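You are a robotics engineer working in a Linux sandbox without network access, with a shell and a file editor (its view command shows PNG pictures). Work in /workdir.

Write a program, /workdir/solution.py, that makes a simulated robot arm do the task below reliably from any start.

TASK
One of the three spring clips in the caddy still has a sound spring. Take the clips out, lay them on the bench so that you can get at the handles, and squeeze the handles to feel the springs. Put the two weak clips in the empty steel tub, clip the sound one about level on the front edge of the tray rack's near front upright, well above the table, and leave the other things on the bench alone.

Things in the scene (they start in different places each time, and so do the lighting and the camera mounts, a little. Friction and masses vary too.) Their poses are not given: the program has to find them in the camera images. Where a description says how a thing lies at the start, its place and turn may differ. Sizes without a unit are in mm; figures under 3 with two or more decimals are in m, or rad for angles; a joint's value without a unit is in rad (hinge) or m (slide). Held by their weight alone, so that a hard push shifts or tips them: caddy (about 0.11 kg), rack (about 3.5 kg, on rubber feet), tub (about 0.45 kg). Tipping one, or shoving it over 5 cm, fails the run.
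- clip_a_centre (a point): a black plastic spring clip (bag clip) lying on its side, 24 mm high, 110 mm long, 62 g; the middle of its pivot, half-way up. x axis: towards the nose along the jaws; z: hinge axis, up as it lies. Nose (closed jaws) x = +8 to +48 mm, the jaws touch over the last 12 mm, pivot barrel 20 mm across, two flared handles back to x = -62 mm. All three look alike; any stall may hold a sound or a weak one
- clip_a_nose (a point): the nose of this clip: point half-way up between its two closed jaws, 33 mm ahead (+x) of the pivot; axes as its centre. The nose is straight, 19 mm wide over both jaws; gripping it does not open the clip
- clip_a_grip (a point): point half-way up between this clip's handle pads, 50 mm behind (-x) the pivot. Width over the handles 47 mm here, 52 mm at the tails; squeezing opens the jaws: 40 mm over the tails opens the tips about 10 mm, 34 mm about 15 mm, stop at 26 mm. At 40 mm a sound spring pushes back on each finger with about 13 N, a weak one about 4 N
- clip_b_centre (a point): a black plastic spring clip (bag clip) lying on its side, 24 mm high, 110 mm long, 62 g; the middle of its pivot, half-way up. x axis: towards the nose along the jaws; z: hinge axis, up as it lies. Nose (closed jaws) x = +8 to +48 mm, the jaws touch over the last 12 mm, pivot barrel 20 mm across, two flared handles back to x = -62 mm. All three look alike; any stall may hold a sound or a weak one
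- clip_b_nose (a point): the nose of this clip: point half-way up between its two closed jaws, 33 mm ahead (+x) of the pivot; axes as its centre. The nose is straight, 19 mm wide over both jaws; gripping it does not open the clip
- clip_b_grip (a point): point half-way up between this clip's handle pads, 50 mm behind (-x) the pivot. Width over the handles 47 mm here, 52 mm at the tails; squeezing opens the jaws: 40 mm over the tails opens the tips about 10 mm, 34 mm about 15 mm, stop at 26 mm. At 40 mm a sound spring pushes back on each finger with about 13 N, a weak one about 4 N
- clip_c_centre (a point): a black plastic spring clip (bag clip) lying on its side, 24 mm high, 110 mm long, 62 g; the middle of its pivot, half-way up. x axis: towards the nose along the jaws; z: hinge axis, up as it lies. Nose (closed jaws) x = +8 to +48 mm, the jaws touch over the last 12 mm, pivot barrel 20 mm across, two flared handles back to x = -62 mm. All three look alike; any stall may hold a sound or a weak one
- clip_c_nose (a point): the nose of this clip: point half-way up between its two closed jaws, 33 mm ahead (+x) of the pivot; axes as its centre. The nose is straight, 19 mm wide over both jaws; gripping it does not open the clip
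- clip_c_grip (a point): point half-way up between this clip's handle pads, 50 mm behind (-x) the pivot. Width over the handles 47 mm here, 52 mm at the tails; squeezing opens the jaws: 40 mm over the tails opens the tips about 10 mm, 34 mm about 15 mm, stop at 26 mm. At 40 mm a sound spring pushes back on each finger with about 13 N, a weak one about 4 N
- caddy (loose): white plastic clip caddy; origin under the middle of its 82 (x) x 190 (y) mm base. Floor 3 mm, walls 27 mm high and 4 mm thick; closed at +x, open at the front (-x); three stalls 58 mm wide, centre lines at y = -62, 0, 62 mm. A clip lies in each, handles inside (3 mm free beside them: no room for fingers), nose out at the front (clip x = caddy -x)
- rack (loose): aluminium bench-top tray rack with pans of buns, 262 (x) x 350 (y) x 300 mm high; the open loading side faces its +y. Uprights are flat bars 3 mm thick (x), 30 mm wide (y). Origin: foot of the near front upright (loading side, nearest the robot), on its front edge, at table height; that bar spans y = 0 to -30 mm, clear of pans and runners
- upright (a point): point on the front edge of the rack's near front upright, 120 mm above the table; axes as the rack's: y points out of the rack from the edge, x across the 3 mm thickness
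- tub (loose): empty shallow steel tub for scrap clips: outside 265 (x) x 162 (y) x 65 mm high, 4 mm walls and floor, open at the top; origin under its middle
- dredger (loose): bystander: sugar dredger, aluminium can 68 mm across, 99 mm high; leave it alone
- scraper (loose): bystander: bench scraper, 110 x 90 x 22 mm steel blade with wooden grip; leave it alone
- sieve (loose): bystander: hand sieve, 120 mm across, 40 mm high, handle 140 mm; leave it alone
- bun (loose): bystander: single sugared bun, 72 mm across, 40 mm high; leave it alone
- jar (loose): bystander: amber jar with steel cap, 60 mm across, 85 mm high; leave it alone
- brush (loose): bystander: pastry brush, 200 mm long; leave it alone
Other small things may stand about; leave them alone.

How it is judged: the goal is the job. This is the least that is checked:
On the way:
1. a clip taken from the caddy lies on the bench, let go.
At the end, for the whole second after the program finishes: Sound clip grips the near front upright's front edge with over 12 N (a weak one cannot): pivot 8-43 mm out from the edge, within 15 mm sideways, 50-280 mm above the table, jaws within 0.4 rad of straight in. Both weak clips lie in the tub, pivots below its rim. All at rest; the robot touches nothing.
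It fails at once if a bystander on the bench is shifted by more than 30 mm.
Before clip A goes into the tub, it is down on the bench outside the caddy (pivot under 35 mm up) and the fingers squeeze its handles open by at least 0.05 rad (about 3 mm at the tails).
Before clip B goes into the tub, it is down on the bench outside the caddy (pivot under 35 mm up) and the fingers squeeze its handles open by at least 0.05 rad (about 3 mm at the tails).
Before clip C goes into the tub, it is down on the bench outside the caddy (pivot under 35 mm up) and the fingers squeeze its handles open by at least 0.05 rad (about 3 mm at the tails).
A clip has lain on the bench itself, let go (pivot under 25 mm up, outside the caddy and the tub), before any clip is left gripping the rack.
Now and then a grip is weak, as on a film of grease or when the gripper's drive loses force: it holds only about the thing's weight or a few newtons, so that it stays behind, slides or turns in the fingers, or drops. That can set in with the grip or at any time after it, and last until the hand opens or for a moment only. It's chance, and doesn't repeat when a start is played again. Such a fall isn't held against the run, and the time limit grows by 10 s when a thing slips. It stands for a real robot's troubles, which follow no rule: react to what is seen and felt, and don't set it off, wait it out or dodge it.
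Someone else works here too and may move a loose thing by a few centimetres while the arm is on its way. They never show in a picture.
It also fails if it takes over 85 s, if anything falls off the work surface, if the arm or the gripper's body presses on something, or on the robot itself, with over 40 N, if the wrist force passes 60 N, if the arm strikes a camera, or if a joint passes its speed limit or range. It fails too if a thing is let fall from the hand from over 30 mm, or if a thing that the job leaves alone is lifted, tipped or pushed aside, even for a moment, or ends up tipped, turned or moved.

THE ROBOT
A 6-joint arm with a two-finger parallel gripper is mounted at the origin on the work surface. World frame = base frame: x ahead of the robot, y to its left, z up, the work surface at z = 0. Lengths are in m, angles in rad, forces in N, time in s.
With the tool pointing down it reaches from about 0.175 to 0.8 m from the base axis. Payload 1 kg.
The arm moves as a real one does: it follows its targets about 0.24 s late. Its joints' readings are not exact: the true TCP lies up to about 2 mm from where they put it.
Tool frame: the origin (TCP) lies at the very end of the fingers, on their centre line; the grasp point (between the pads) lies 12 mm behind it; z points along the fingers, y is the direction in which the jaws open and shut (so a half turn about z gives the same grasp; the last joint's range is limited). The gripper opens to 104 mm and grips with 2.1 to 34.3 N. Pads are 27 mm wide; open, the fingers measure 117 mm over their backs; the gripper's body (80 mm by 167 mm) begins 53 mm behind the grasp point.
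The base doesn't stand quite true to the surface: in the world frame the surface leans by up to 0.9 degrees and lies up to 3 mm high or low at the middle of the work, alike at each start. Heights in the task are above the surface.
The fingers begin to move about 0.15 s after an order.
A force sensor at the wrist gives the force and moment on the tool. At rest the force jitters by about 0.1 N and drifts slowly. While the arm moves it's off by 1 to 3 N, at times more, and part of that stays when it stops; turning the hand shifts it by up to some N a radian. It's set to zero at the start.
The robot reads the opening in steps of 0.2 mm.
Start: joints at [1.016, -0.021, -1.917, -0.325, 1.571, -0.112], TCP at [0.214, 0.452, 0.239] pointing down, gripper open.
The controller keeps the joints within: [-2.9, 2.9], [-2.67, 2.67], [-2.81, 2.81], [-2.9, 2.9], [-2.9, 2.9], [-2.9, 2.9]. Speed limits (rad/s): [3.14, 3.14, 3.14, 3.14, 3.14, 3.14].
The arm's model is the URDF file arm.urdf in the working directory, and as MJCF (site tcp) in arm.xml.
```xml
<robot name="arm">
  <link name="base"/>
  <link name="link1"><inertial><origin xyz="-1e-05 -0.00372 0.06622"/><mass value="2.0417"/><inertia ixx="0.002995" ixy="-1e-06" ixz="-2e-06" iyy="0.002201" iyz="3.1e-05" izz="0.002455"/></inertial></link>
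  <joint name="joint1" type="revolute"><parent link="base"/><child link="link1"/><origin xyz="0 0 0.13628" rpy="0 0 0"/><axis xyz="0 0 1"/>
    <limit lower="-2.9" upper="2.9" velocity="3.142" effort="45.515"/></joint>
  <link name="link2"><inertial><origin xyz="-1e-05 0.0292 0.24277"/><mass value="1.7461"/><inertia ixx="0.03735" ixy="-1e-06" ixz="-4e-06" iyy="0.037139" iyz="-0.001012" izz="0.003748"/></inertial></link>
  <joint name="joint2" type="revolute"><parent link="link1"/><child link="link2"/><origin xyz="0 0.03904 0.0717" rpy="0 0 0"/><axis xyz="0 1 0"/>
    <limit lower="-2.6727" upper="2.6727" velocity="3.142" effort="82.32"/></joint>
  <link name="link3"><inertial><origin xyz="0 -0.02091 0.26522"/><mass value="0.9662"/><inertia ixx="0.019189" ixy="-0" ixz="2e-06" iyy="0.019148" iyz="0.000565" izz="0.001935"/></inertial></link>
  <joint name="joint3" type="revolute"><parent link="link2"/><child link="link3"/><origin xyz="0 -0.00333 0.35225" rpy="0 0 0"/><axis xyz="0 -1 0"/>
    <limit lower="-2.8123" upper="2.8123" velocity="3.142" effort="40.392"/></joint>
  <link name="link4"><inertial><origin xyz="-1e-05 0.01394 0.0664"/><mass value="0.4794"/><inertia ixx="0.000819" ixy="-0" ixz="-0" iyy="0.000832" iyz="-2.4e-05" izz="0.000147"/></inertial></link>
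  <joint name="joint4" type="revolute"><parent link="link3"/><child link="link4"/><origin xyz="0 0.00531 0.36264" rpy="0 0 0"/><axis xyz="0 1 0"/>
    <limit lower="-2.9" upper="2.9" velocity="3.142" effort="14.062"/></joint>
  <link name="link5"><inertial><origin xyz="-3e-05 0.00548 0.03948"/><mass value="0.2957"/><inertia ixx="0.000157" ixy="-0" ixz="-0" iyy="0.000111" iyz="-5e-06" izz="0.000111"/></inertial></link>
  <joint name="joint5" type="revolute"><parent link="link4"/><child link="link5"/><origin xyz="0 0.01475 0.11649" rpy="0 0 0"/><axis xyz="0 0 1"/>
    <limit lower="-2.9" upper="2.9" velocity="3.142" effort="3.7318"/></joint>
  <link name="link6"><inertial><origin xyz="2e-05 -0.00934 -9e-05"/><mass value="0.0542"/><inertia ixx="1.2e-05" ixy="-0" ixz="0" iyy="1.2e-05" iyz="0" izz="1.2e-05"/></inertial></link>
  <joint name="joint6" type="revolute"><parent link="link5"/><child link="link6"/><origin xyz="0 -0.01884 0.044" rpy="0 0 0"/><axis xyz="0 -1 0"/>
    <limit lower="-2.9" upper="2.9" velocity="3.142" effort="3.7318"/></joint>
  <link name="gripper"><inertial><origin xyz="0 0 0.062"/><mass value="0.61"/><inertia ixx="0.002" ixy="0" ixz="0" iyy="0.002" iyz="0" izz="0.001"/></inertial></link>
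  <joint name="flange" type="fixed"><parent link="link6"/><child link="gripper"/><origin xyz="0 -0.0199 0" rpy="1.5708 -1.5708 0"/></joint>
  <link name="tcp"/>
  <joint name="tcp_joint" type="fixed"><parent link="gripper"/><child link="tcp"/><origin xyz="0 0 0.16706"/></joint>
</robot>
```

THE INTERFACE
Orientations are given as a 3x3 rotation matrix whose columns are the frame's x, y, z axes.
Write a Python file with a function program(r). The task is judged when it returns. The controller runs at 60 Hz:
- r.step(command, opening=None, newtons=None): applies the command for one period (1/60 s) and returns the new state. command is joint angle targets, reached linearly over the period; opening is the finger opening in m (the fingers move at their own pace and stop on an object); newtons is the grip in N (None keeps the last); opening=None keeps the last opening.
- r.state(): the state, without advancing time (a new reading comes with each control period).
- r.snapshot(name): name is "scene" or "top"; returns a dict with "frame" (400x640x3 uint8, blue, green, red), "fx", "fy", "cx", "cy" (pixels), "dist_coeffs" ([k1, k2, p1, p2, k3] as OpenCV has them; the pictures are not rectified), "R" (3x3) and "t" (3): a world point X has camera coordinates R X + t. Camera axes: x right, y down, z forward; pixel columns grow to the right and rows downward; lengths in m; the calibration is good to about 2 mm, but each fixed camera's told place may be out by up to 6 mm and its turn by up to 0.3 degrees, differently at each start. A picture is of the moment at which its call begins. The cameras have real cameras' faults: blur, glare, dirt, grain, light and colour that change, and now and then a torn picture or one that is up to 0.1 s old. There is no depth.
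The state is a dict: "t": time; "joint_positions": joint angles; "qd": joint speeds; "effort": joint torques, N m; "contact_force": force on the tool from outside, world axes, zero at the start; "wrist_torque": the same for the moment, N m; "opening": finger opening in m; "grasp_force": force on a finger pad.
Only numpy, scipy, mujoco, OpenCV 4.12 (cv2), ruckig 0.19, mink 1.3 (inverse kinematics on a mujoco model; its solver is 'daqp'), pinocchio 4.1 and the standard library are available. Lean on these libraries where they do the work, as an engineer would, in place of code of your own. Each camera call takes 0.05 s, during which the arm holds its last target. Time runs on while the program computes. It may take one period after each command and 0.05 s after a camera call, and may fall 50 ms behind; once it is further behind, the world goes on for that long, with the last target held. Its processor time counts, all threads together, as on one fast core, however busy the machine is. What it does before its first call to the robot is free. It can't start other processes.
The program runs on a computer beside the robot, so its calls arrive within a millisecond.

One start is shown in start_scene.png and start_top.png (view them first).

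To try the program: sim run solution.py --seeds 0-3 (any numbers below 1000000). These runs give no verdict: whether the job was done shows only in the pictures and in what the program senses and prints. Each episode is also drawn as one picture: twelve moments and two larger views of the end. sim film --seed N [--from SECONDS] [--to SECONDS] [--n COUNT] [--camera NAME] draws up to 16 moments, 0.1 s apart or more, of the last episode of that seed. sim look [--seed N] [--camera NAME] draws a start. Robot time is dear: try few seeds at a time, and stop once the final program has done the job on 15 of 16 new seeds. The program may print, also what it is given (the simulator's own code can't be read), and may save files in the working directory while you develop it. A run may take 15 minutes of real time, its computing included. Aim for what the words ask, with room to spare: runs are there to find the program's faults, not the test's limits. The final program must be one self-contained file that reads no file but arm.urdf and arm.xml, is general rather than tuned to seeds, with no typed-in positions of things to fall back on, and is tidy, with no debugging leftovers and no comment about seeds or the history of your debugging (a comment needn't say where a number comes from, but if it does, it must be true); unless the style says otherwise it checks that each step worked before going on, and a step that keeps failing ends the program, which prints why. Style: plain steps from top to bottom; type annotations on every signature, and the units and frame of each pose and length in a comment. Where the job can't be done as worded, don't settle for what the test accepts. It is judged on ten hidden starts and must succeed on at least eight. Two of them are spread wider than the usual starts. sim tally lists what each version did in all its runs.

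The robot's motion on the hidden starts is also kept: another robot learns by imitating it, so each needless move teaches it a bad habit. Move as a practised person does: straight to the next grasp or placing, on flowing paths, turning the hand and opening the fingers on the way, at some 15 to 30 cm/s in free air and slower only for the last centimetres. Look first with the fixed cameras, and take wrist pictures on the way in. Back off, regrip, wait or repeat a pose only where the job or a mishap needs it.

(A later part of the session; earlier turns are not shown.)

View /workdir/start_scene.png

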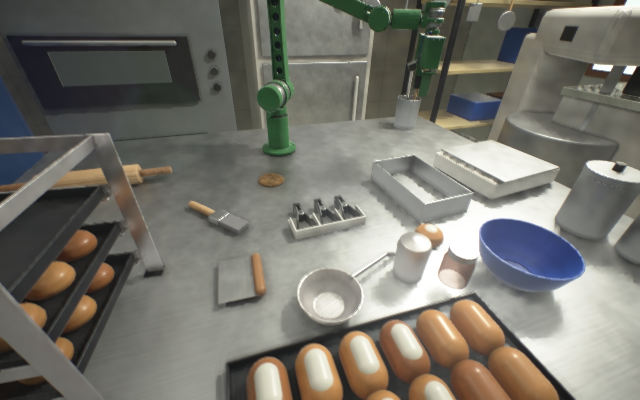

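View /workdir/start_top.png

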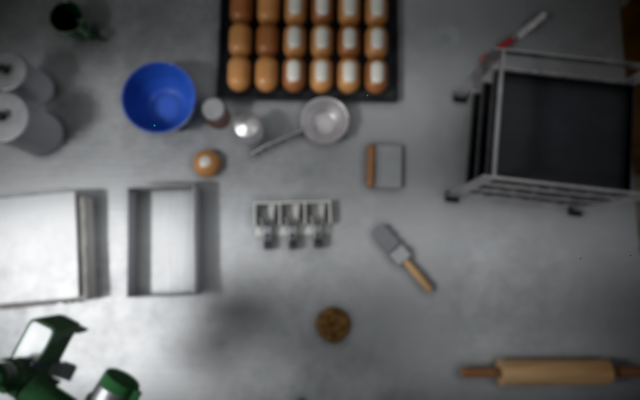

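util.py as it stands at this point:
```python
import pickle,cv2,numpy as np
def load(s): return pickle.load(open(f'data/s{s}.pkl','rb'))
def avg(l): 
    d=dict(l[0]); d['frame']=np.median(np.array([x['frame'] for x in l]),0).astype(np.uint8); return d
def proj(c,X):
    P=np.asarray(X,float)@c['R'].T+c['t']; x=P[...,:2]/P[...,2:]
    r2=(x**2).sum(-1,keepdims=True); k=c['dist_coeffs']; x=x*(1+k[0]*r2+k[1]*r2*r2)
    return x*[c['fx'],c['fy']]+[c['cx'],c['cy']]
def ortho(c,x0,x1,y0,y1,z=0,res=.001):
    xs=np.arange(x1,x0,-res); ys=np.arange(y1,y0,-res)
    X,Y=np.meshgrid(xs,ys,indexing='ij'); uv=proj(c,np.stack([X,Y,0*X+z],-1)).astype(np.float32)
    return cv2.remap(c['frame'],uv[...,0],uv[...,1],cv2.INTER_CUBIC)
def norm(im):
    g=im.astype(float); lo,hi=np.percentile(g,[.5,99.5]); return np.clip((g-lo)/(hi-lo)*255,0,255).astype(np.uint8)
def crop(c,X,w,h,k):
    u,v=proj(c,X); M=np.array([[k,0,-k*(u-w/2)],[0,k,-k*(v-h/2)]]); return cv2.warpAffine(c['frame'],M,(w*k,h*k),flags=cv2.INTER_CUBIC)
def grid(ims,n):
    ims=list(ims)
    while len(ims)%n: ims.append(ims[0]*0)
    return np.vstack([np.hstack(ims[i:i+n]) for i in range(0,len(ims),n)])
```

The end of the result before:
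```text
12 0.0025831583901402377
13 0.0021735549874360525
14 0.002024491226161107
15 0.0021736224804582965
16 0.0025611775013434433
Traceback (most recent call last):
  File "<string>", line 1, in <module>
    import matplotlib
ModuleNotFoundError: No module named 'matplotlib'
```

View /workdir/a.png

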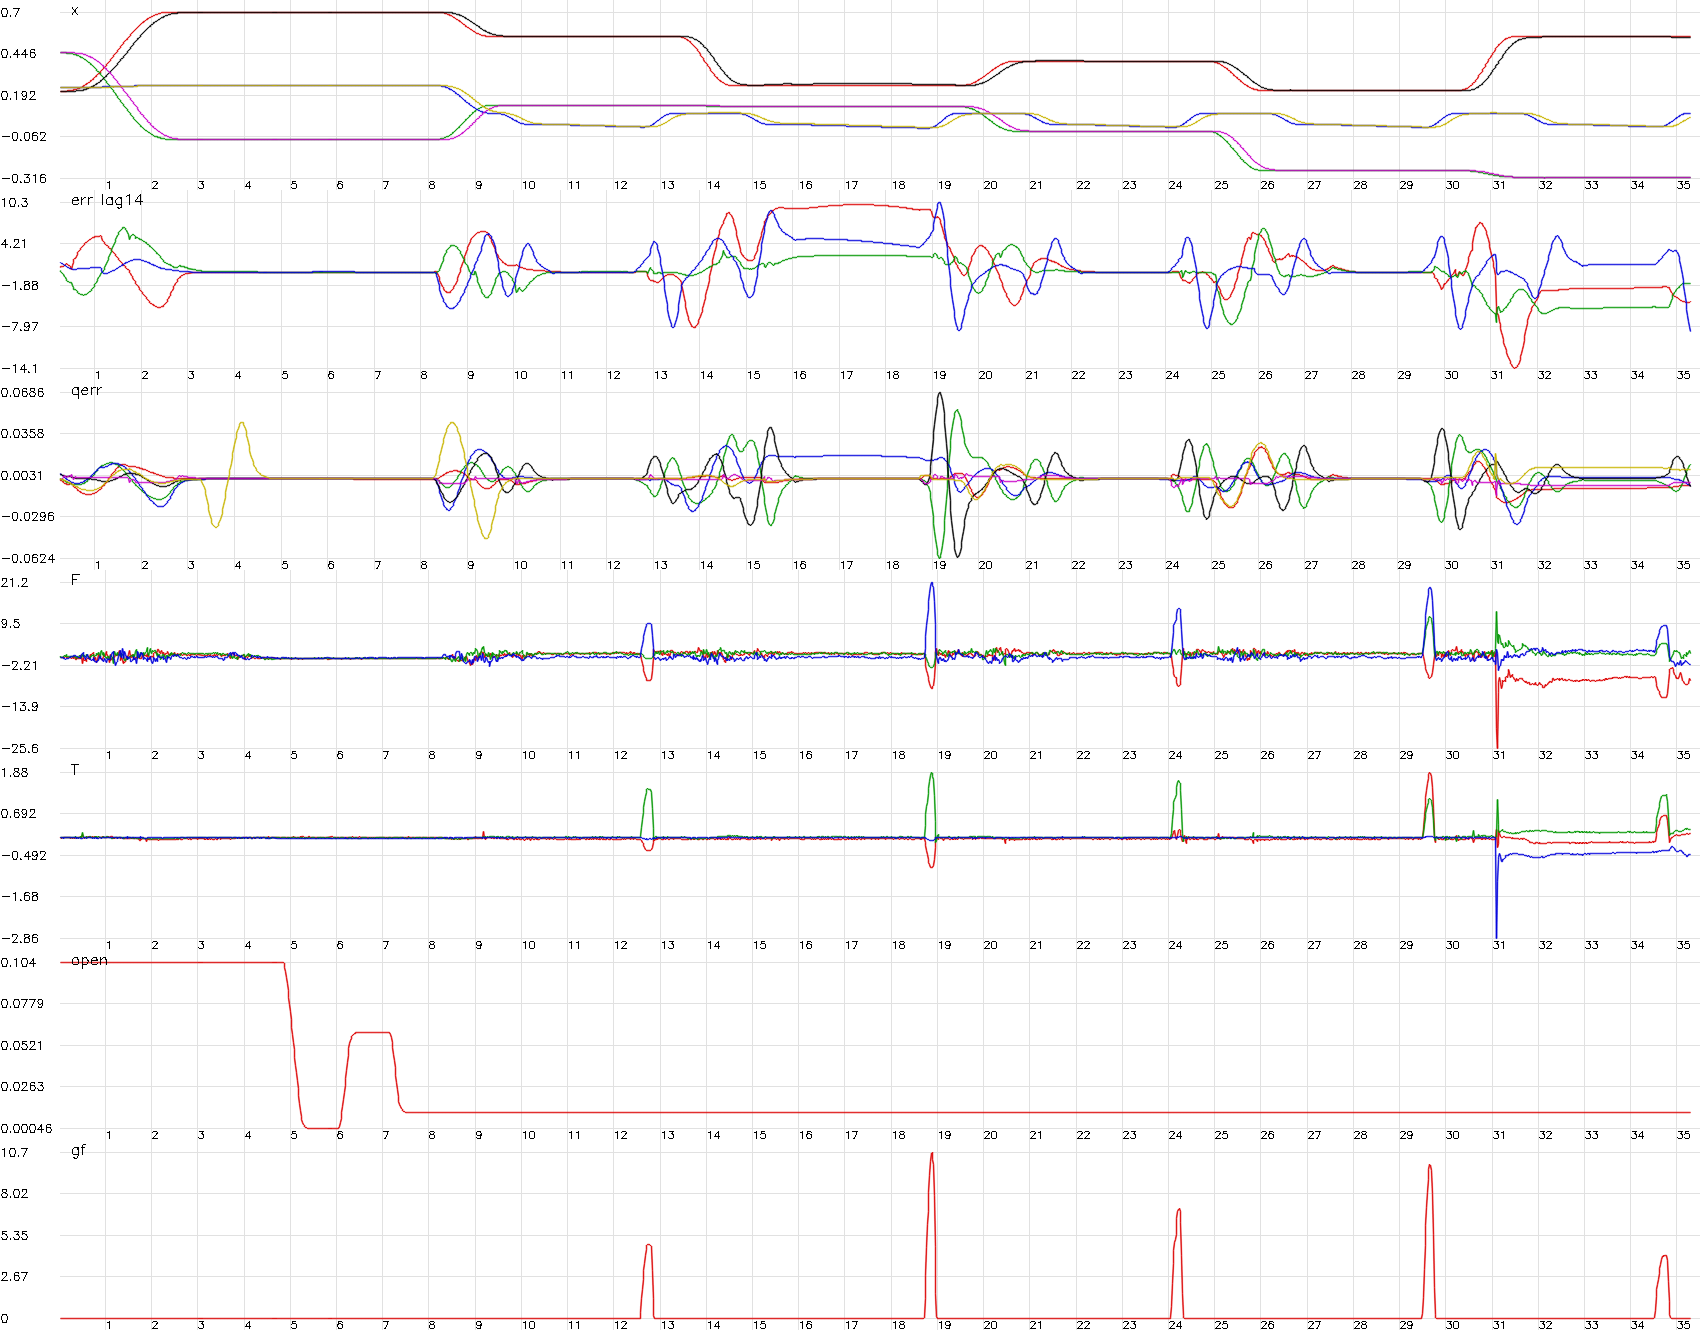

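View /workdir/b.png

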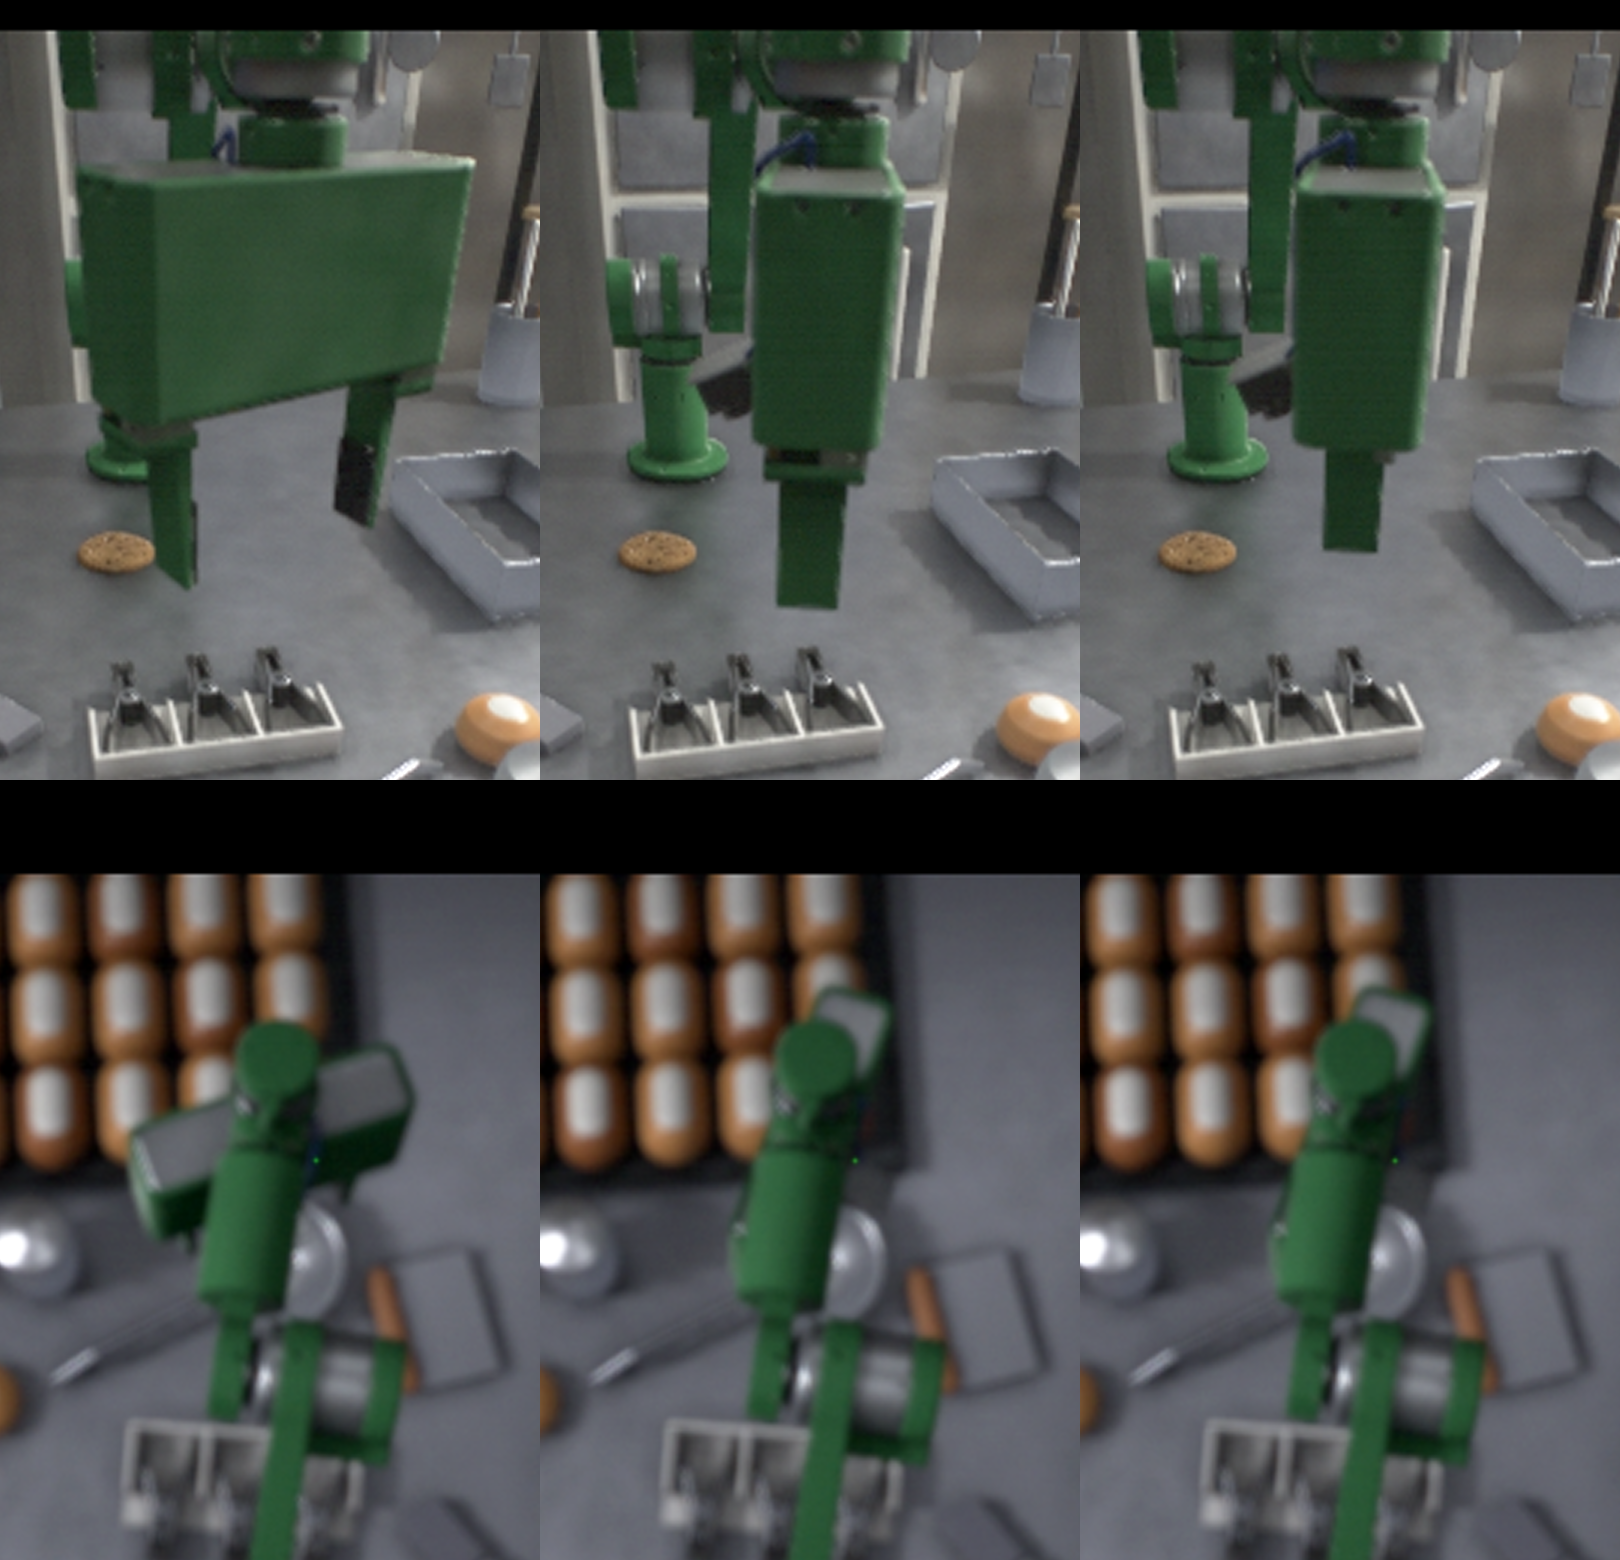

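```bash
cd /workdir; cat >> util.py <<'E'
from scipy.spatial.transform import Rotation as Rot
BR=Rot.from_rotvec([-0.005,-0.0125,0]).as_matrix(); Bt=np.array([0,0,-0.008])
def bench(c):
    c=dict(c); c['t']=c['t']+c['R']@Bt; c['R']=c['R']@BR; return c
def place(p,P):
    c,s=np.cos(p[2]),np.sin(p[2]); return np.asarray(P,float)@np.array([[c,s,0],[-s,c,0],[0,0,1]])+[p[0],p[1],0]
def planeview(c,p,o,u,v,us,vs,tick=20):
    U,V=np.meshgrid(us,vs); P=(np.array(o)+U[...,None]*u+V[...,None]*v)/1000
    uv=proj(c,place(p,P)).astype(np.float32); im=cv2.remap(c['frame'],uv[...,0],uv[...,1],cv2.INTER_CUBIC); return im
def ticks(im,us,vs,tick=20):
    im=np.ascontiguousarray(im)
    for a in range(int(np.ceil(min(us)/tick))*tick,int(max(us))+1,tick):
        i=int(np.argmin(abs(us-a))); cv2.putText(im,str(a),(i-10,12),0,.35,(0,255,255))
        for b in range(int(np.ceil(min(vs)/tick))*tick,int(max(vs))+1,tick):
            j=int(np.argmin(abs(vs-b))); cv2.circle(im,(i,j),1,(0,0,255),-1); cv2.putText(im,str(b),(0,j+4),0,.35,(0,255,255))
    return im
E
python -c "
from util import *
from scipy.optimize import least_squares as ls
ims=[]
for s,pts in ((19,[(1258,917-900),(1124,1067-900),(1302,1490-900),(1357,1254-900)]),(3,[(1516,933-900),(1529,1116-900),(1600,1543-900)])):
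    c=bench(avg(load(s)['scene'])); uv=(np.array(pts)-[810,0]+.5)/3-.5+[0,100]
    M=np.array([[0,0,.3],[.2605,0,.3],[.2605,0,.008],[0,0,.008]])[:len(uv)]
    r=ls(lambda p:(proj(c,place(p,M)+[0,0,p[3]])-uv).ravel(),[.4,-.4,0,0]); print(r.x,r.fun.round(1))
    c['t']=c['t']+c['R']@[0,0,r.x[3]]
    us=np.arange(-380,30,.5); vs=np.arange(320,-20,-.5)
    ims.append(ticks(norm(planeview(c,r.x,[260.5,0,0],[0,1,0],[0,0,1],us,vs)),us,vs))
    ims.append(ticks(norm(planeview(c,r.x,[1.5,0,0],[0,1,0],[0,0,1],us,vs)),us,vs))
cv2.imwrite('a.png',grid(ims,2))
"
```

View /workdir/a.png

```text
[ 0.35830995 -0.34331774 -0.08765077  0.00080428] [-1.   0.8 -1.3  0.1  1.7 -0.7  1.4 -0.2]
[ 0.45015607 -0.18283731 -0.07113313 -0.00111191] [-0.  -0.3 -1.3  0.5  2.  -0.5]
```

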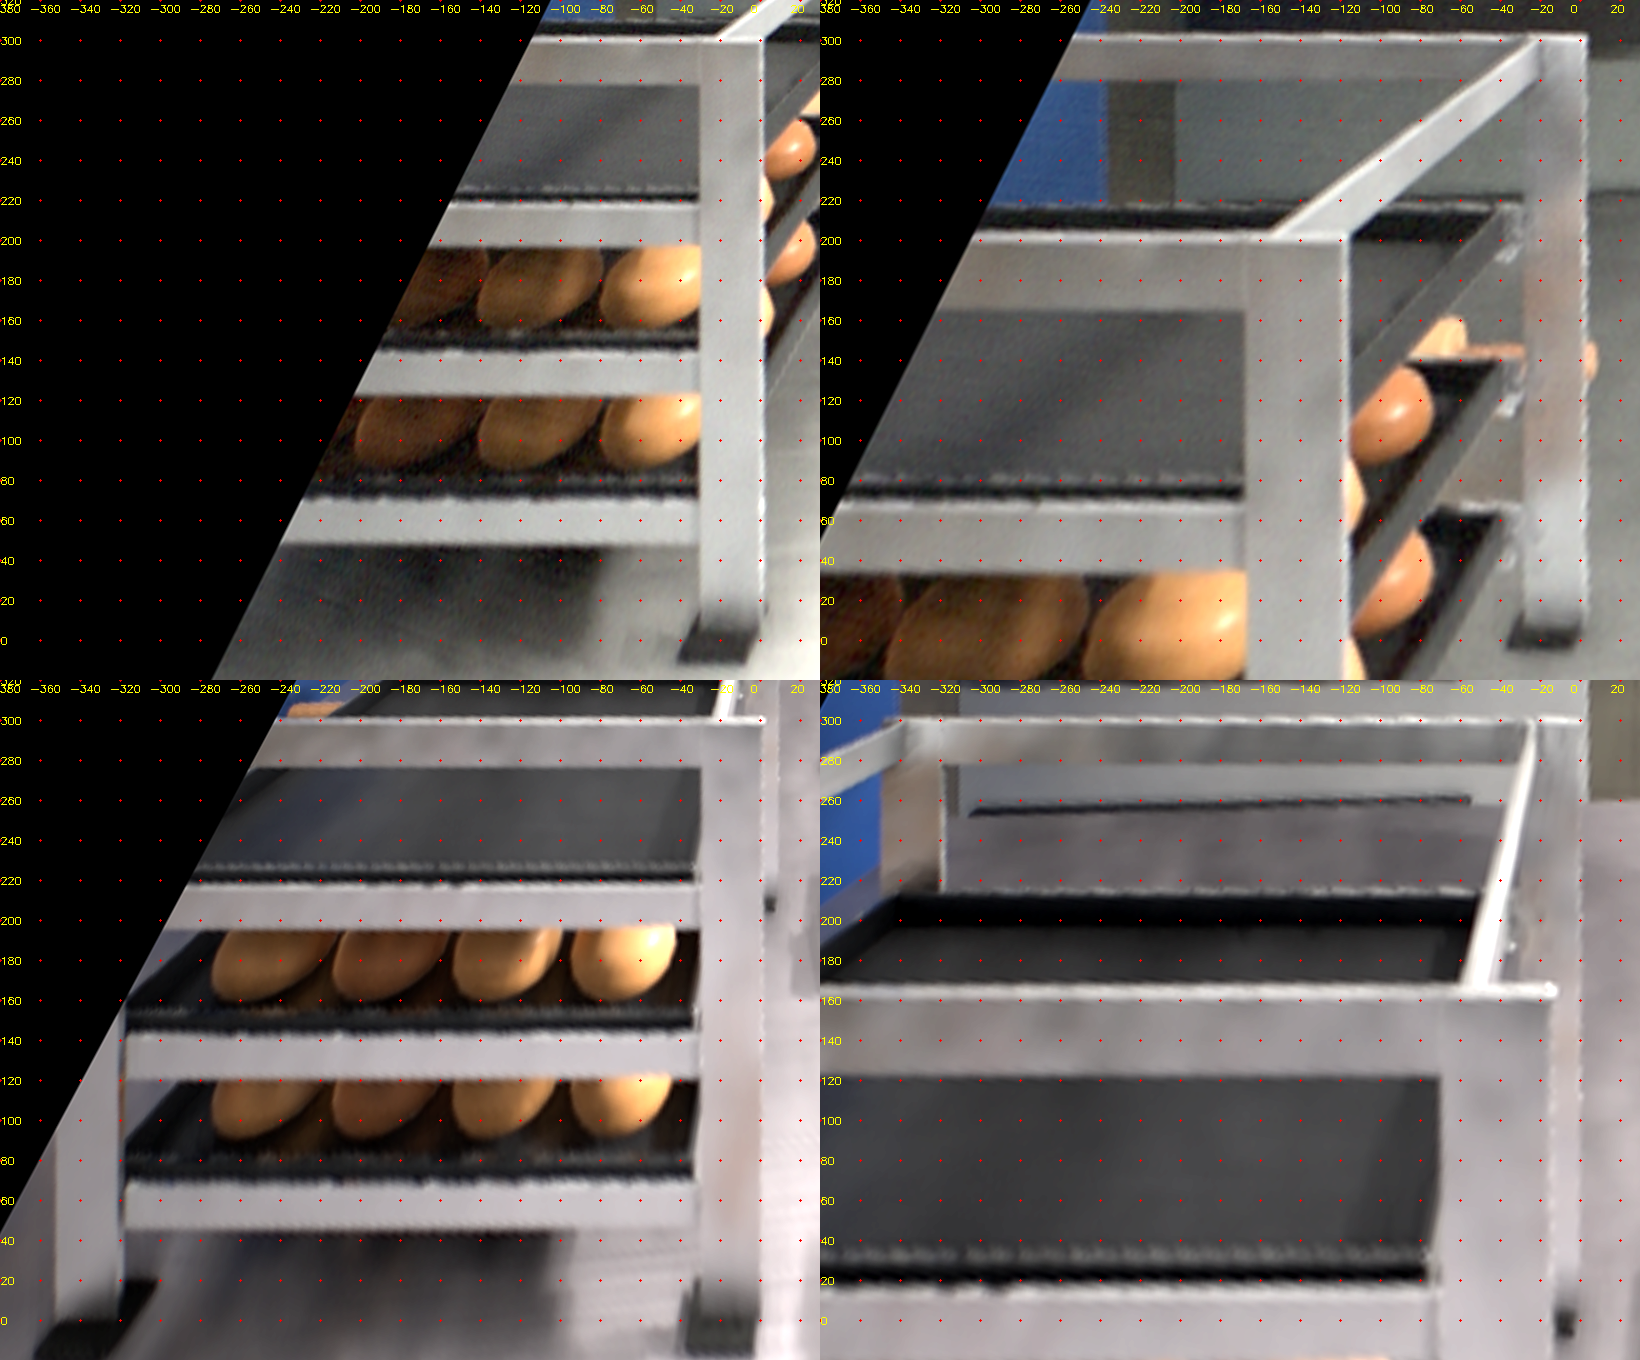

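```bash
cd /workdir; cat > vis.py <<'E'
from __future__ import annotations
from dataclasses import dataclass
from functools import cached_property
import cv2, numpy as np
from scipy.ndimage import gaussian_filter1d
from scipy.spatial.transform import Rotation
cv2.setNumThreads(1)
Array = np.ndarray
BENCH_R = Rotation.from_rotvec([-0.005, -0.0125, 0.0]).as_matrix()
BENCH_T = np.array([0.0, 0.0, -0.008])
EDGE, STEP, LINE = 0, 1, 2
X, Y, Z = np.eye(3)
TOP, SCENE, BOTH = 1, 2, 3

def spin(yaw):
    c, s = np.cos(yaw), np.sin(yaw)
    return np.array([[c, -s, 0.0], [s, c, 0.0], [0.0, 0.0, 1.0]])

def put(pose, points):
    return np.asarray(points, float) @ spin(pose[2]).T + [pose[0], pose[1], 0.0]

def mark(a, b, kind, cameras, bright=(0,0,0), facing=(0,0,0), piece=25.0):
    a, b = np.array(a, float), np.array(b, float)
    n = max(1, round(np.linalg.norm(b - a) / piece))
    mids = a + (np.arange(n)[:, None] + 0.5) / n * (b - a)
    return np.array([[*m / 1000, *(b - a) / n / 2000, *bright, *facing, kind, cameras] for m in mids])

def caddy_marks():
    m = [mark((39, -93, 27), (39, 93, 27), LINE, TOP, piece=20),
         mark((37, -91, 27), (37, 91, 27), STEP, SCENE, X),
         mark((41, -95, 0), (41, 95, 0), EDGE, SCENE)]
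    m += [mark((-18, y, 27), (34, y, 27), LINE, BOTH, piece=17) for y in (-93, -31, 31, 93)]
    return np.vstack(m)

def tub_marks():
    m = []
    for s in (-1, 1):
        m += [mark((-130, s * 79, 65), (130, s * 79, 65), LINE, BOTH), mark((s * 130.5, -79, 65), (s * 130.5, 79, 65), LINE, BOTH),
              mark((-130, s * 81, 65), (130, s * 81, 65), EDGE, BOTH, facing=-s * Y), mark((s * 132.5, -79, 65), (s * 132.5, 79, 65), EDGE, BOTH, facing=-s * X),
              mark((-130, s * 81, 0), (130, s * 81, 0), EDGE, BOTH, facing=s * Y), mark((s * 132.5, -79, 0), (s * 132.5, 79, 0), EDGE, SCENE, facing=s * X)]
    return np.vstack(m)

FAR=259
def rack_marks():
    m = [mark((10, -22, 298), (FAR-10, -22, 298), LINE, TOP),
         mark((0, -30, 300), (0, -300, 300), LINE, TOP, piece=35),
         mark((FAR, -30, 300), (FAR, -300, 300), EDGE, TOP, piece=35),
         mark((FAR-6, -60, 215), (FAR-6, -330, 215), STEP, TOP, X, piece=35),
         mark((20, -36, 50), (FAR-20, -36, 50), STEP, TOP, Y, piece=35),
         mark((0, 0, 15), (0, 0, 295), EDGE, SCENE),
         mark((1.5, -30, 15), (1.5, -30, 270), EDGE, SCENE),
         mark((FAR, 0, 15), (FAR, 0, 295), EDGE, SCENE),
         mark((FAR+1.5, -30, 75), (FAR+1.5, -30, 120), STEP, SCENE, Y),
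         mark((FAR+1.5, -30, 150), (FAR+1.5, -30, 195), STEP, SCENE, Y),
         mark((FAR+1.5, -30, 225), (FAR+1.5, -30, 275), STEP, SCENE, Y),
         mark((-1.5, 0, 300), (-1.5, -250, 300), STEP, SCENE, -Z, piece=35),
         mark((FAR-1.5, -30, 300), (FAR-1.5, -250, 300), STEP, SCENE, -Z, piece=35),
         mark((FAR+1.5, -35, 278), (FAR+1.5, -250, 278), STEP, SCENE, Z, piece=35)]
    for z in (122, 197):
        m += [mark((FAR+1.5, -35, z), (FAR+1.5, -250, z), STEP, SCENE, Z, piece=50)]
    for z in (68, 143, 218):
        m += [mark((FAR-1.5, -35, z), (FAR-1.5, -250, z), STEP, SCENE, -Z, piece=50)]
    for x in (0, FAR):
        m += [mark((x+10, 0, 0), (x+10, -30, 0), STEP, SCENE, X, piece=15), mark((x-8, 2, 3), (x+8, 2, 3), STEP, TOP, Y,piece=8),
              mark((x-10, 0, 3), (x-10, -30, 3), STEP, TOP, -X,piece=15)]
    return np.vstack(m)

class View:
    def __init__(self, name, shot, frame, error):
        self.bit = TOP if name == 'top' else SCENE
        self.K = np.array([[shot['fx'], 0, shot['cx']], [0, shot['fy'], shot['cy']], [0, 0, 1.0]])
        self.R = shot['R'] @ BENCH_R
        self.eye = -self.R.T @ (shot['t'] + shot['R'] @ BENCH_T)
        self.error = error
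        self.frame = cv2.undistort(frame, self.K, shot['dist_coeffs'])
        self.log = np.log(cv2.cvtColor(self.frame, cv2.COLOR_BGR2GRAY).astype(np.float32) + 25)
        self.sigma = 1.2 if name == 'top' else 0.9

    def matrix(self, error=None):
        e = self.error if error is None else error
        M = self.K @ self.R @ cv2.Rodrigues(e[3:])[0]
        return M, self.eye + e[:3]

    def project(self, points, error=None):
        M, eye = self.matrix(error)
        h = (points - eye) @ M.T
        return h[..., :2] / h[..., 2:]

    def visible(self, marks, pose):
        mid = put(pose, marks[:, :3])
        return marks[(marks[:, 13].astype(int) & self.bit > 0) & (((self.eye - mid) * (marks[:, 9:12] @ spin(pose[2]).T)).sum(1) >= 0)]

    def lay(self, marks, pose):
        mid, S = put(pose, marks[:, :3]), spin(pose[2]).T
        uv = self.project(mid)
        half = self.project(mid + marks[:, 3:6] @ S) - uv
        normal = half[:, ::-1] * [1, -1] / (np.linalg.norm(half, axis=1, keepdims=True) + 1e-9)
        side = ((self.project(mid + 1e-3 * marks[:, 6:9] @ S) - uv) * normal).sum(1, keepdims=True)
        return mid, uv, half, np.where(side < 0, -normal, normal)

    @cached_property
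    def channels(self):
        g = cv2.GaussianBlur(self.log, (0, 0), self.sigma)
        d = lambda i, j, k: cv2.Sobel(g, -1, i, j, scale=k)
        gx, gy, gxx, gxy, gyy = d(1, 0, 1/8), d(0, 1, 1/8), d(2, 0, 1/4), d(1, 1, 1/4), d(0, 2, 1/4)
        out = np.zeros((3, 16, *g.shape), np.uint8)
        def squash(v):
            v = np.maximum(v, 0)
            return cv2.dilate((255 * v / (v + SOFT)).astype(np.uint8), np.ones((3, 3), np.uint8))
        for k in range(8):
            c, s = np.float32(np.cos(k * np.pi / 8)), np.float32(np.sin(k * np.pi / 8))
            across, along = c * gx + s * gy, 1.5*np.abs(c * gy - s * gx)
            out[STEP, k], out[STEP, k + 8] = squash(across - along), squash(-across - along)
            out[EDGE, k::8] = np.maximum(out[STEP, k], out[STEP, k + 8])
            bend = c * c * gxx + 2 * c * s * gxy + s * s * gyy
            out[LINE, k::8] = squash(2*(-bend - np.abs(gxx + gyy - bend)))
        return out

    def votes(self, marks, centre, shifts):
        marks = self.visible(marks, centre)
        mid, _, _, normal = self.lay(marks, centre)
        M, eye = self.matrix()
        h = ((mid - eye) @ M.T).T.astype(np.float32)[:, :, None] + (M[:, :2] @ shifts.T).astype(np.float32)[:, None, :]
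        rows, cols = self.log.shape
        u = np.clip(h[0] / h[2] + 0.5, 0, cols - 1).astype(np.int32)
        v = np.clip(h[1] / h[2] + 0.5, 0, rows - 1).astype(np.int32)
        channel = marks[:, 12].astype(int) * 16 + np.round(np.arctan2(normal[:, 1], normal[:, 0]) * 8 / np.pi).astype(int) % 16
        return self.channels.ravel().take((channel[:, None].astype(np.int32) * rows + v) * cols + u).mean(0) / 255

    def match(self, marks, pose, reach):
        marks = self.visible(marks, pose)
        _, uv, half, normal = self.lay(marks, pose)
        off = np.arange(-reach - 4, reach + 4.1, 0.5)
        at = (uv[:, None, None] + off[None, :, None, None] * normal[:, None, None] + np.linspace(-1, 1, 7)[None, None, :, None] * half[:, None, None]).astype(np.float32)
        profile = cv2.remap(self.log, at.reshape(len(uv), -1, 2), None, cv2.INTER_LINEAR, borderMode=cv2.BORDER_REPLICATE).reshape(len(uv), -1, 7).mean(2)
        slope = 2 * gaussian_filter1d(profile, 1.6*self.sigma, order=1)
        ridge = -8 * gaussian_filter1d(profile, 2*self.sigma, order=2)
        kind = marks[:, 12:13]
        resp = np.where(kind == LINE, ridge, np.where(kind == STEP, slope, np.abs(slope)))
        a, b, c = resp[:, 7:-9], resp[:, 8:-8], resp[:, 9:-7]
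        off = off[8:-8]
        strength = np.where((b > a) & (b >= c) & (b > 0), b / (np.abs(b) + SOFT), 0)
        i = np.arange(len(uv)), np.argmax(strength * np.exp(-0.5 * (off / reach) ** 2), 1)
        shift = off[i[1]] + np.clip(0.25 * (a[i] - c[i]) / (a[i] - 2 * b[i] + c[i] - 1e-9), -0.5, 0.5)
        inside = (uv > 3).all(1) & (uv < np.array(self.log.shape[::-1]) - 4).all(1)
        return marks[:, :3], normal, (uv * normal).sum(1) + shift, strength[i] * inside, inside
SOFT=0.02
CAMERA_SD = np.array([0.003] * 3 + [0.0025] * 3)

def fit(views, things, calibrate=False, reaches=(3, 2, 1.5)):
    poses = np.array([p for _, p in things], float)
    start = poses.copy()
    n = poses.size
    for reach in reaches:
        found = [(j, k, v.match(things[j][0], poses[j], reach)) for j in range(len(things)) for k, v in enumerate(views)]
        for _ in range(2):
            size = n + 6 * len(views)
            H, g = np.zeros((size, size)), np.zeros(size)
            H[:n, :n] = np.diag(np.tile([1e4, 1e4, 1e2], len(things)))
            score = np.zeros((len(things), len(views)))
            for j, k, (points, normal, target, weight, inside) in found:
                v = views[k]
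                M, eye = v.matrix()
                P = put(poses[j], points)
                h = (P - eye) @ M.T
                uv = h[:, :2] / h[:, 2:]
                miss = target - (uv * normal).sum(1)
                grad = (normal @ M[:2] - (uv * normal).sum(1, keepdims=True) * M[2]) / h[:, 2:]
                J = np.zeros((len(P), size))
                J[:, 3 * j:3 * j + 2] = grad[:, :2]
                J[:, 3 * j + 2] = np.cross(P - [*poses[j, :2], 0], grad)[:, 2]
                J[:, n + 6 * k:n + 6 * k + 6] = np.c_[-grad, np.cross(P - eye, grad)]
                w = weight / (1 + (miss / (0.4 * reach)) ** 2) ** 2
                score[j, k] = w.sum() / max(inside.sum(), 0.5*len(P),1)
                H += J.T @ (J * w[:, None]) / PX**2
                g += J.T @ (w * miss) / PX**2
            if calibrate:
                prior = np.tile(CAMERA_SD ** -2.0, len(views))
                H[n:, n:] += np.diag(prior)
                g[n:] -= prior * np.concatenate([v.error for v in views])
                step = np.linalg.solve(H, g)
                for k, v in enumerate(views):
                    v.error += step[n + 6 * k:n + 6 * k + 6]
            else:
                step = np.linalg.solve(H[:n, :n], g[:n])
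            poses += step[:n].reshape(-1, 3)
    return poses, score
PX=1.0

def search(views, marks, centre, span, step, count=1):
    xs, ys, yaws = (np.arange(-s, s + 1e-9, d) for s, d in zip(span, step))
    shifts = np.stack(np.meshgrid(xs, ys, indexing='ij'), -1).reshape(-1, 2)
    score = np.array([sum(v.votes(marks, centre + [0, 0, a], shifts) for v in views) for a in yaws]) / len(views)
    best = []
    for _ in range(count):
        a, s = np.unravel_index(np.argmax(score), score.shape)
        best.append((centre + [*shifts[s], yaws[a]], score[a, s]))
        score[np.ix_(np.abs(yaws - yaws[a]) < 0.3, np.linalg.norm(shifts - shifts[s], axis=1) < 0.025)] = 0
    return best
E
cat > t1.py <<'E'
from vis import *
from util import load,avg,grid,norm
import time,pickle,sys
MK=dict(caddy=caddy_marks(),tub=tub_marks(),rack=rack_marks())
REG=dict(caddy=((.52,0,0),(.2,.3,.9),(.005,.005,.06)),tub=((.45,.27,0),(.22,.22,.7),(.006,.006,.05)),rack=((.47,-.35,0),(.22,.25,.6),(.006,.006,.04)))
def views(s):
    d=load(s); return [View(c,d[c][0],avg(d[c])['frame'],np.zeros(6)) for c in ('top','scene')]
def draw(v,things,k=3):
    im=cv2.resize(v.frame,None,fx=k,fy=k,interpolation=cv2.INTER_CUBIC)
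    for m,p in things:
        _,uv,h,_=v.lay(v.visible(m,p),p)
        for a,b in zip(uv,h): cv2.line(im,tuple((((a-.6*b)+.5)*k*16-8).astype(int)),tuple((((a+.6*b)+.5)*k*16-8).astype(int)),(0,0,255),1,cv2.LINE_AA,4)
    return im
if __name__=='__main__':
  res={}
  for s in range(24):
    V=views(s); t=time.time(); th=[]; txt=''
    for n,m in MK.items():
        c=search(V[:1],m,np.array(REG[n][0]),*REG[n][1:],count=4)
        f=[]
        for p,_ in c:
            p=search(V,m,p,(.012,.012,.06),(.003,.003,.02))[0][0]
            P,sc=fit(V,[(m,p)]); f.append((sc.mean(),P[0]))
        i=int(np.argmax([x[0] for x in f])); th.append((m,f[i][1])); txt+=f' {n}#{i} {c[0][1]:.2f}/{c[1][1]:.2f} {np.round(sorted([x[0] for x in f])[:-3:-1],2)}'
    P,sc=fit(V,th,True,(4,3,2,1.5,1.5))
    print(s,'%.2f'%(time.time()-t),txt,P.round(3).tolist(),sc.round(2).tolist())
    res[s]=(P,[v.error for v in V])
  pickle.dump(res,open('res.pkl','wb'))
E
OMP_NUM_THREADS=1 python t1.py
```

```text
0 0.40  caddy#0 0.74/0.61 [0.49 0.35] tub#0 0.62/0.49 [0.25 0.2 ] rack#0 0.81/0.58 [0.28 0.22] [[0.505, 0.034, -0.084], [0.474, 0.259, 0.153], [0.427, -0.273, -0.006]] [[0.19, 0.71], [0.19, 0.45], [0.41, 0.43]]
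1 0.33  caddy#0 0.82/0.66 [0.39 0.28] tub#0 0.66/0.54 [0.2 0.1] rack#0 0.81/0.58 [0.21 0.16] [[0.528, -0.036, 0.239], [0.479, 0.318, -0.136], [0.43, -0.383, -0.127]] [[0.0, 0.84], [0.14, 0.48], [0.28, 0.3]]
2 0.42  caddy#0 0.84/0.69 [0.28 0.26] tub#3 0.67/0.50 [0.28 0.27] rack#0 0.87/0.68 [0.26 0.16] [[0.529, 0.014, 0.28], [0.349, 0.259, -0.184], [0.456, -0.392, -0.042]] [[0.64, 0.85], [0.27, 0.38], [0.34, 0.35]]
3 0.33  caddy#0 0.82/0.70 [0.55 0.45] tub#0 0.74/0.53 [0.39 0.27] rack#0 0.85/0.66 [0.25 0.21] [[0.494, -0.048, 0.046], [0.441, 0.359, 0.067], [0.45, -0.185, -0.07]] [[0.56, 0.83], [0.31, 0.54], [0.38, 0.38]]
4 0.33  caddy#0 0.83/0.70 [0.44 0.42] tub#0 0.71/0.57 [0.25 0.16] rack#0 0.85/0.64 [0.36 0.14] [[0.522, 0.142, 0.573], [0.54, 0.36, 0.115], [0.623, -0.274, -0.098]] [[0.74, 0.68], [0.33, 0.51], [0.47, 0.38]]
5 0.33  caddy#0 0.84/0.69 [0.49 0.39] tub#0 0.65/0.46 [0.38 0.26] rack#0 0.86/0.58 [0.35 0.19] [[0.499, -0.073, -0.324], [0.484, 0.21, 0.097], [0.546, -0.401, -0.059]] [[0.76, 0.76], [0.22, 0.47], [0.45, 0.4]]
6 0.33  caddy#0 0.83/0.69 [0.44 0.36] tub#0 0.69/0.48 [0.34 0.23] rack#0 0.84/0.62 [0.35 0.24] [[0.61, -0.016, -0.057], [0.363, 0.307, 0.109], [0.516, -0.319, 0.031]] [[0.57, 0.51], [0.25, 0.5], [0.39, 0.4]]
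7 0.38  caddy#0 0.84/0.66 [0.36 0.35] tub#0 0.71/0.52 [0.23 0.15] rack#0 0.82/0.61 [0.3  0.19] [[0.533, 0.043, -0.105], [0.392, 0.322, -0.117], [0.507, -0.355, 0.062]] [[0.59, 0.66], [0.26, 0.46], [0.37, 0.39]]
8 0.36  caddy#2 0.86/0.65 [0.29 0.28] tub#1 0.72/0.56 [0.27 0.25] rack#1 0.85/0.60 [0.2  0.19] [[0.553, 0.016, -0.285], [0.421, 0.217, -0.194], [0.468, -0.268, 0.087]] [[0.46, 0.53], [0.19, 0.38], [0.35, 0.21]]
9 0.37  caddy#0 0.81/0.67 [0.32 0.28] tub#0 0.74/0.51 [0.3  0.24] rack#0 0.85/0.62 [0.23 0.2 ] [[0.576, 0.145, -0.133], [0.408, 0.362, 0.112], [0.421, -0.365, -0.013]] [[0.36, 0.74], [0.32, 0.49], [0.23, 0.39]]
10 0.38  caddy#0 0.84/0.66 [0.59 0.47] tub#0 0.73/0.50 [0.33 0.31] rack#0 0.82/0.59 [0.3  0.14] [[0.554, -0.06, -0.107], [0.35, 0.345, -0.077], [0.404, -0.365, 0.081]] [[0.46, 0.78], [0.3, 0.43], [0.32, 0.5]]
11 0.36  caddy#1 0.81/0.63 [0.29 0.28] tub#2 0.68/0.54 [0.17 0.15] rack#0 0.80/0.54 [0.26 0.18] [[0.467, -0.098, -0.525], [0.38, 0.434, 0.011], [0.456, -0.343, -0.076]] [[0.32, 0.6], [0.1, 0.29], [0.3, 0.33]]
12 0.37  caddy#0 0.81/0.66 [0.4  0.28] tub#0 0.65/0.50 [0.19 0.17] rack#0 0.87/0.62 [0.23 0.23] [[0.573, 0.123, 0.289], [0.45, 0.369, -0.184], [0.572, -0.432, 0.049]] [[0.64, 0.58], [0.12, 0.36], [0.27, 0.21]]
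13 0.42  caddy#0 0.81/0.67 [0.32 0.24] tub#0 0.67/0.52 [0.21 0.17] rack#0 0.83/0.58 [0.27 0.15] [[0.587, 0.078, -0.103], [0.391, 0.322, 0.197], [0.509, -0.36, 0.066]] [[0.28, 0.39], [0.15, 0.38], [0.41, 0.37]]
14 0.37  caddy#0 0.82/0.70 [0.32 0.31] tub#0 0.73/0.57 [0.25 0.19] rack#0 0.86/0.61 [0.28 0.16] [[0.63, -0.033, -0.366], [0.396, 0.217, -0.193], [0.478, -0.249, 0.07]] [[0.7, 0.44], [0.3, 0.49], [0.32, 0.39]]
15 0.35  caddy#0 0.79/0.67 [0.55 0.51] tub#0 0.68/0.55 [0.21 0.16] rack#0 0.83/0.57 [0.21 0.17] [[0.608, -0.009, -0.508], [0.403, 0.371, 0.108], [0.447, -0.333, 0.094]] [[0.61, 0.61], [0.25, 0.38], [0.31, 0.46]]
16 0.35  caddy#1 0.83/0.69 [0.35 0.33] tub#0 0.69/0.50 [0.24 0.21] rack#0 0.85/0.65 [0.25 0.21] [[0.552, 0.025, -0.512], [0.531, 0.224, -0.099], [0.387, -0.378, -0.011]] [[0.58, 0.13], [0.34, 0.27], [0.4, 0.29]]
17 0.35  caddy#0 0.85/0.65 [0.39 0.28] tub#1 0.67/0.52 [0.25 0.21] rack#0 0.84/0.61 [0.27 0.19] [[0.507, -0.122, -0.188], [0.495, 0.306, 0.169], [0.519, -0.34, -0.097]] [[0.41, 0.75], [0.17, 0.51], [0.31, 0.38]]
18 0.34  caddy#0 0.84/0.68 [0.39 0.33] tub#0 0.67/0.49 [0.22 0.19] rack#0 0.84/0.58 [0.27 0.17] [[0.564, -0.017, -0.075], [0.452, 0.205, -0.072], [0.451, -0.379, 0.115]] [[0.61, 0.8], [0.22, 0.45], [0.36, 0.47]]
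19 0.37  caddy#2 0.83/0.63 [0.24 0.23] tub#2 0.70/0.51 [0.28 0.27] rack#0 0.82/0.60 [0.23 0.21] [[0.565, 0.016, -0.135], [0.375, 0.393, -0.001], [0.36, -0.339, -0.093]] [[0.01, 0.5], [0.31, 0.37], [0.35, 0.44]]
20 0.39  caddy#0 0.82/0.69 [0.67 0.51] tub#0 0.69/0.62 [0.32 0.16] rack#3 0.84/0.62 [0.26 0.2 ] [[0.533, 0.053, -0.079], [0.361, 0.277, -0.082], [0.508, -0.418, 0.063]] [[0.68, 0.76], [0.23, 0.45], [0.45, 0.35]]
21 0.36  caddy#0 0.77/0.66 [0.22 0.2 ] tub#0 0.69/0.58 [0.29 0.27] rack#0 0.82/0.62 [0.22 0.15] [[0.515, 0.153, 0.198], [0.357, 0.381, 0.181], [0.445, -0.369, 0.105]] [[0.52, 0.39], [0.24, 0.44], [0.37, 0.32]]
22 0.36  caddy#0 0.80/0.59 [0.46 0.37] tub#0 0.64/0.49 [0.37 0.22] rack#0 0.80/0.59 [0.28 0.26] [[0.513, -0.021, -0.146], [0.383, 0.347, -0.1], [0.509, -0.322, 0.02]] [[0.61, 0.42], [0.24, 0.45], [0.34, 0.36]]
23 0.34  caddy#0 0.83/0.64 [0.55 0.4 ] tub#2 0.63/0.49 [0.31 0.3 ] rack#0 0.80/0.58 [0.29 0.17] [[0.531, 0.029, -0.249], [0.378, 0.335, -0.164], [0.556, -0.407, -0.127]] [[0.63, 0.68], [0.17, 0.44], [0.46, 0.28]]
```

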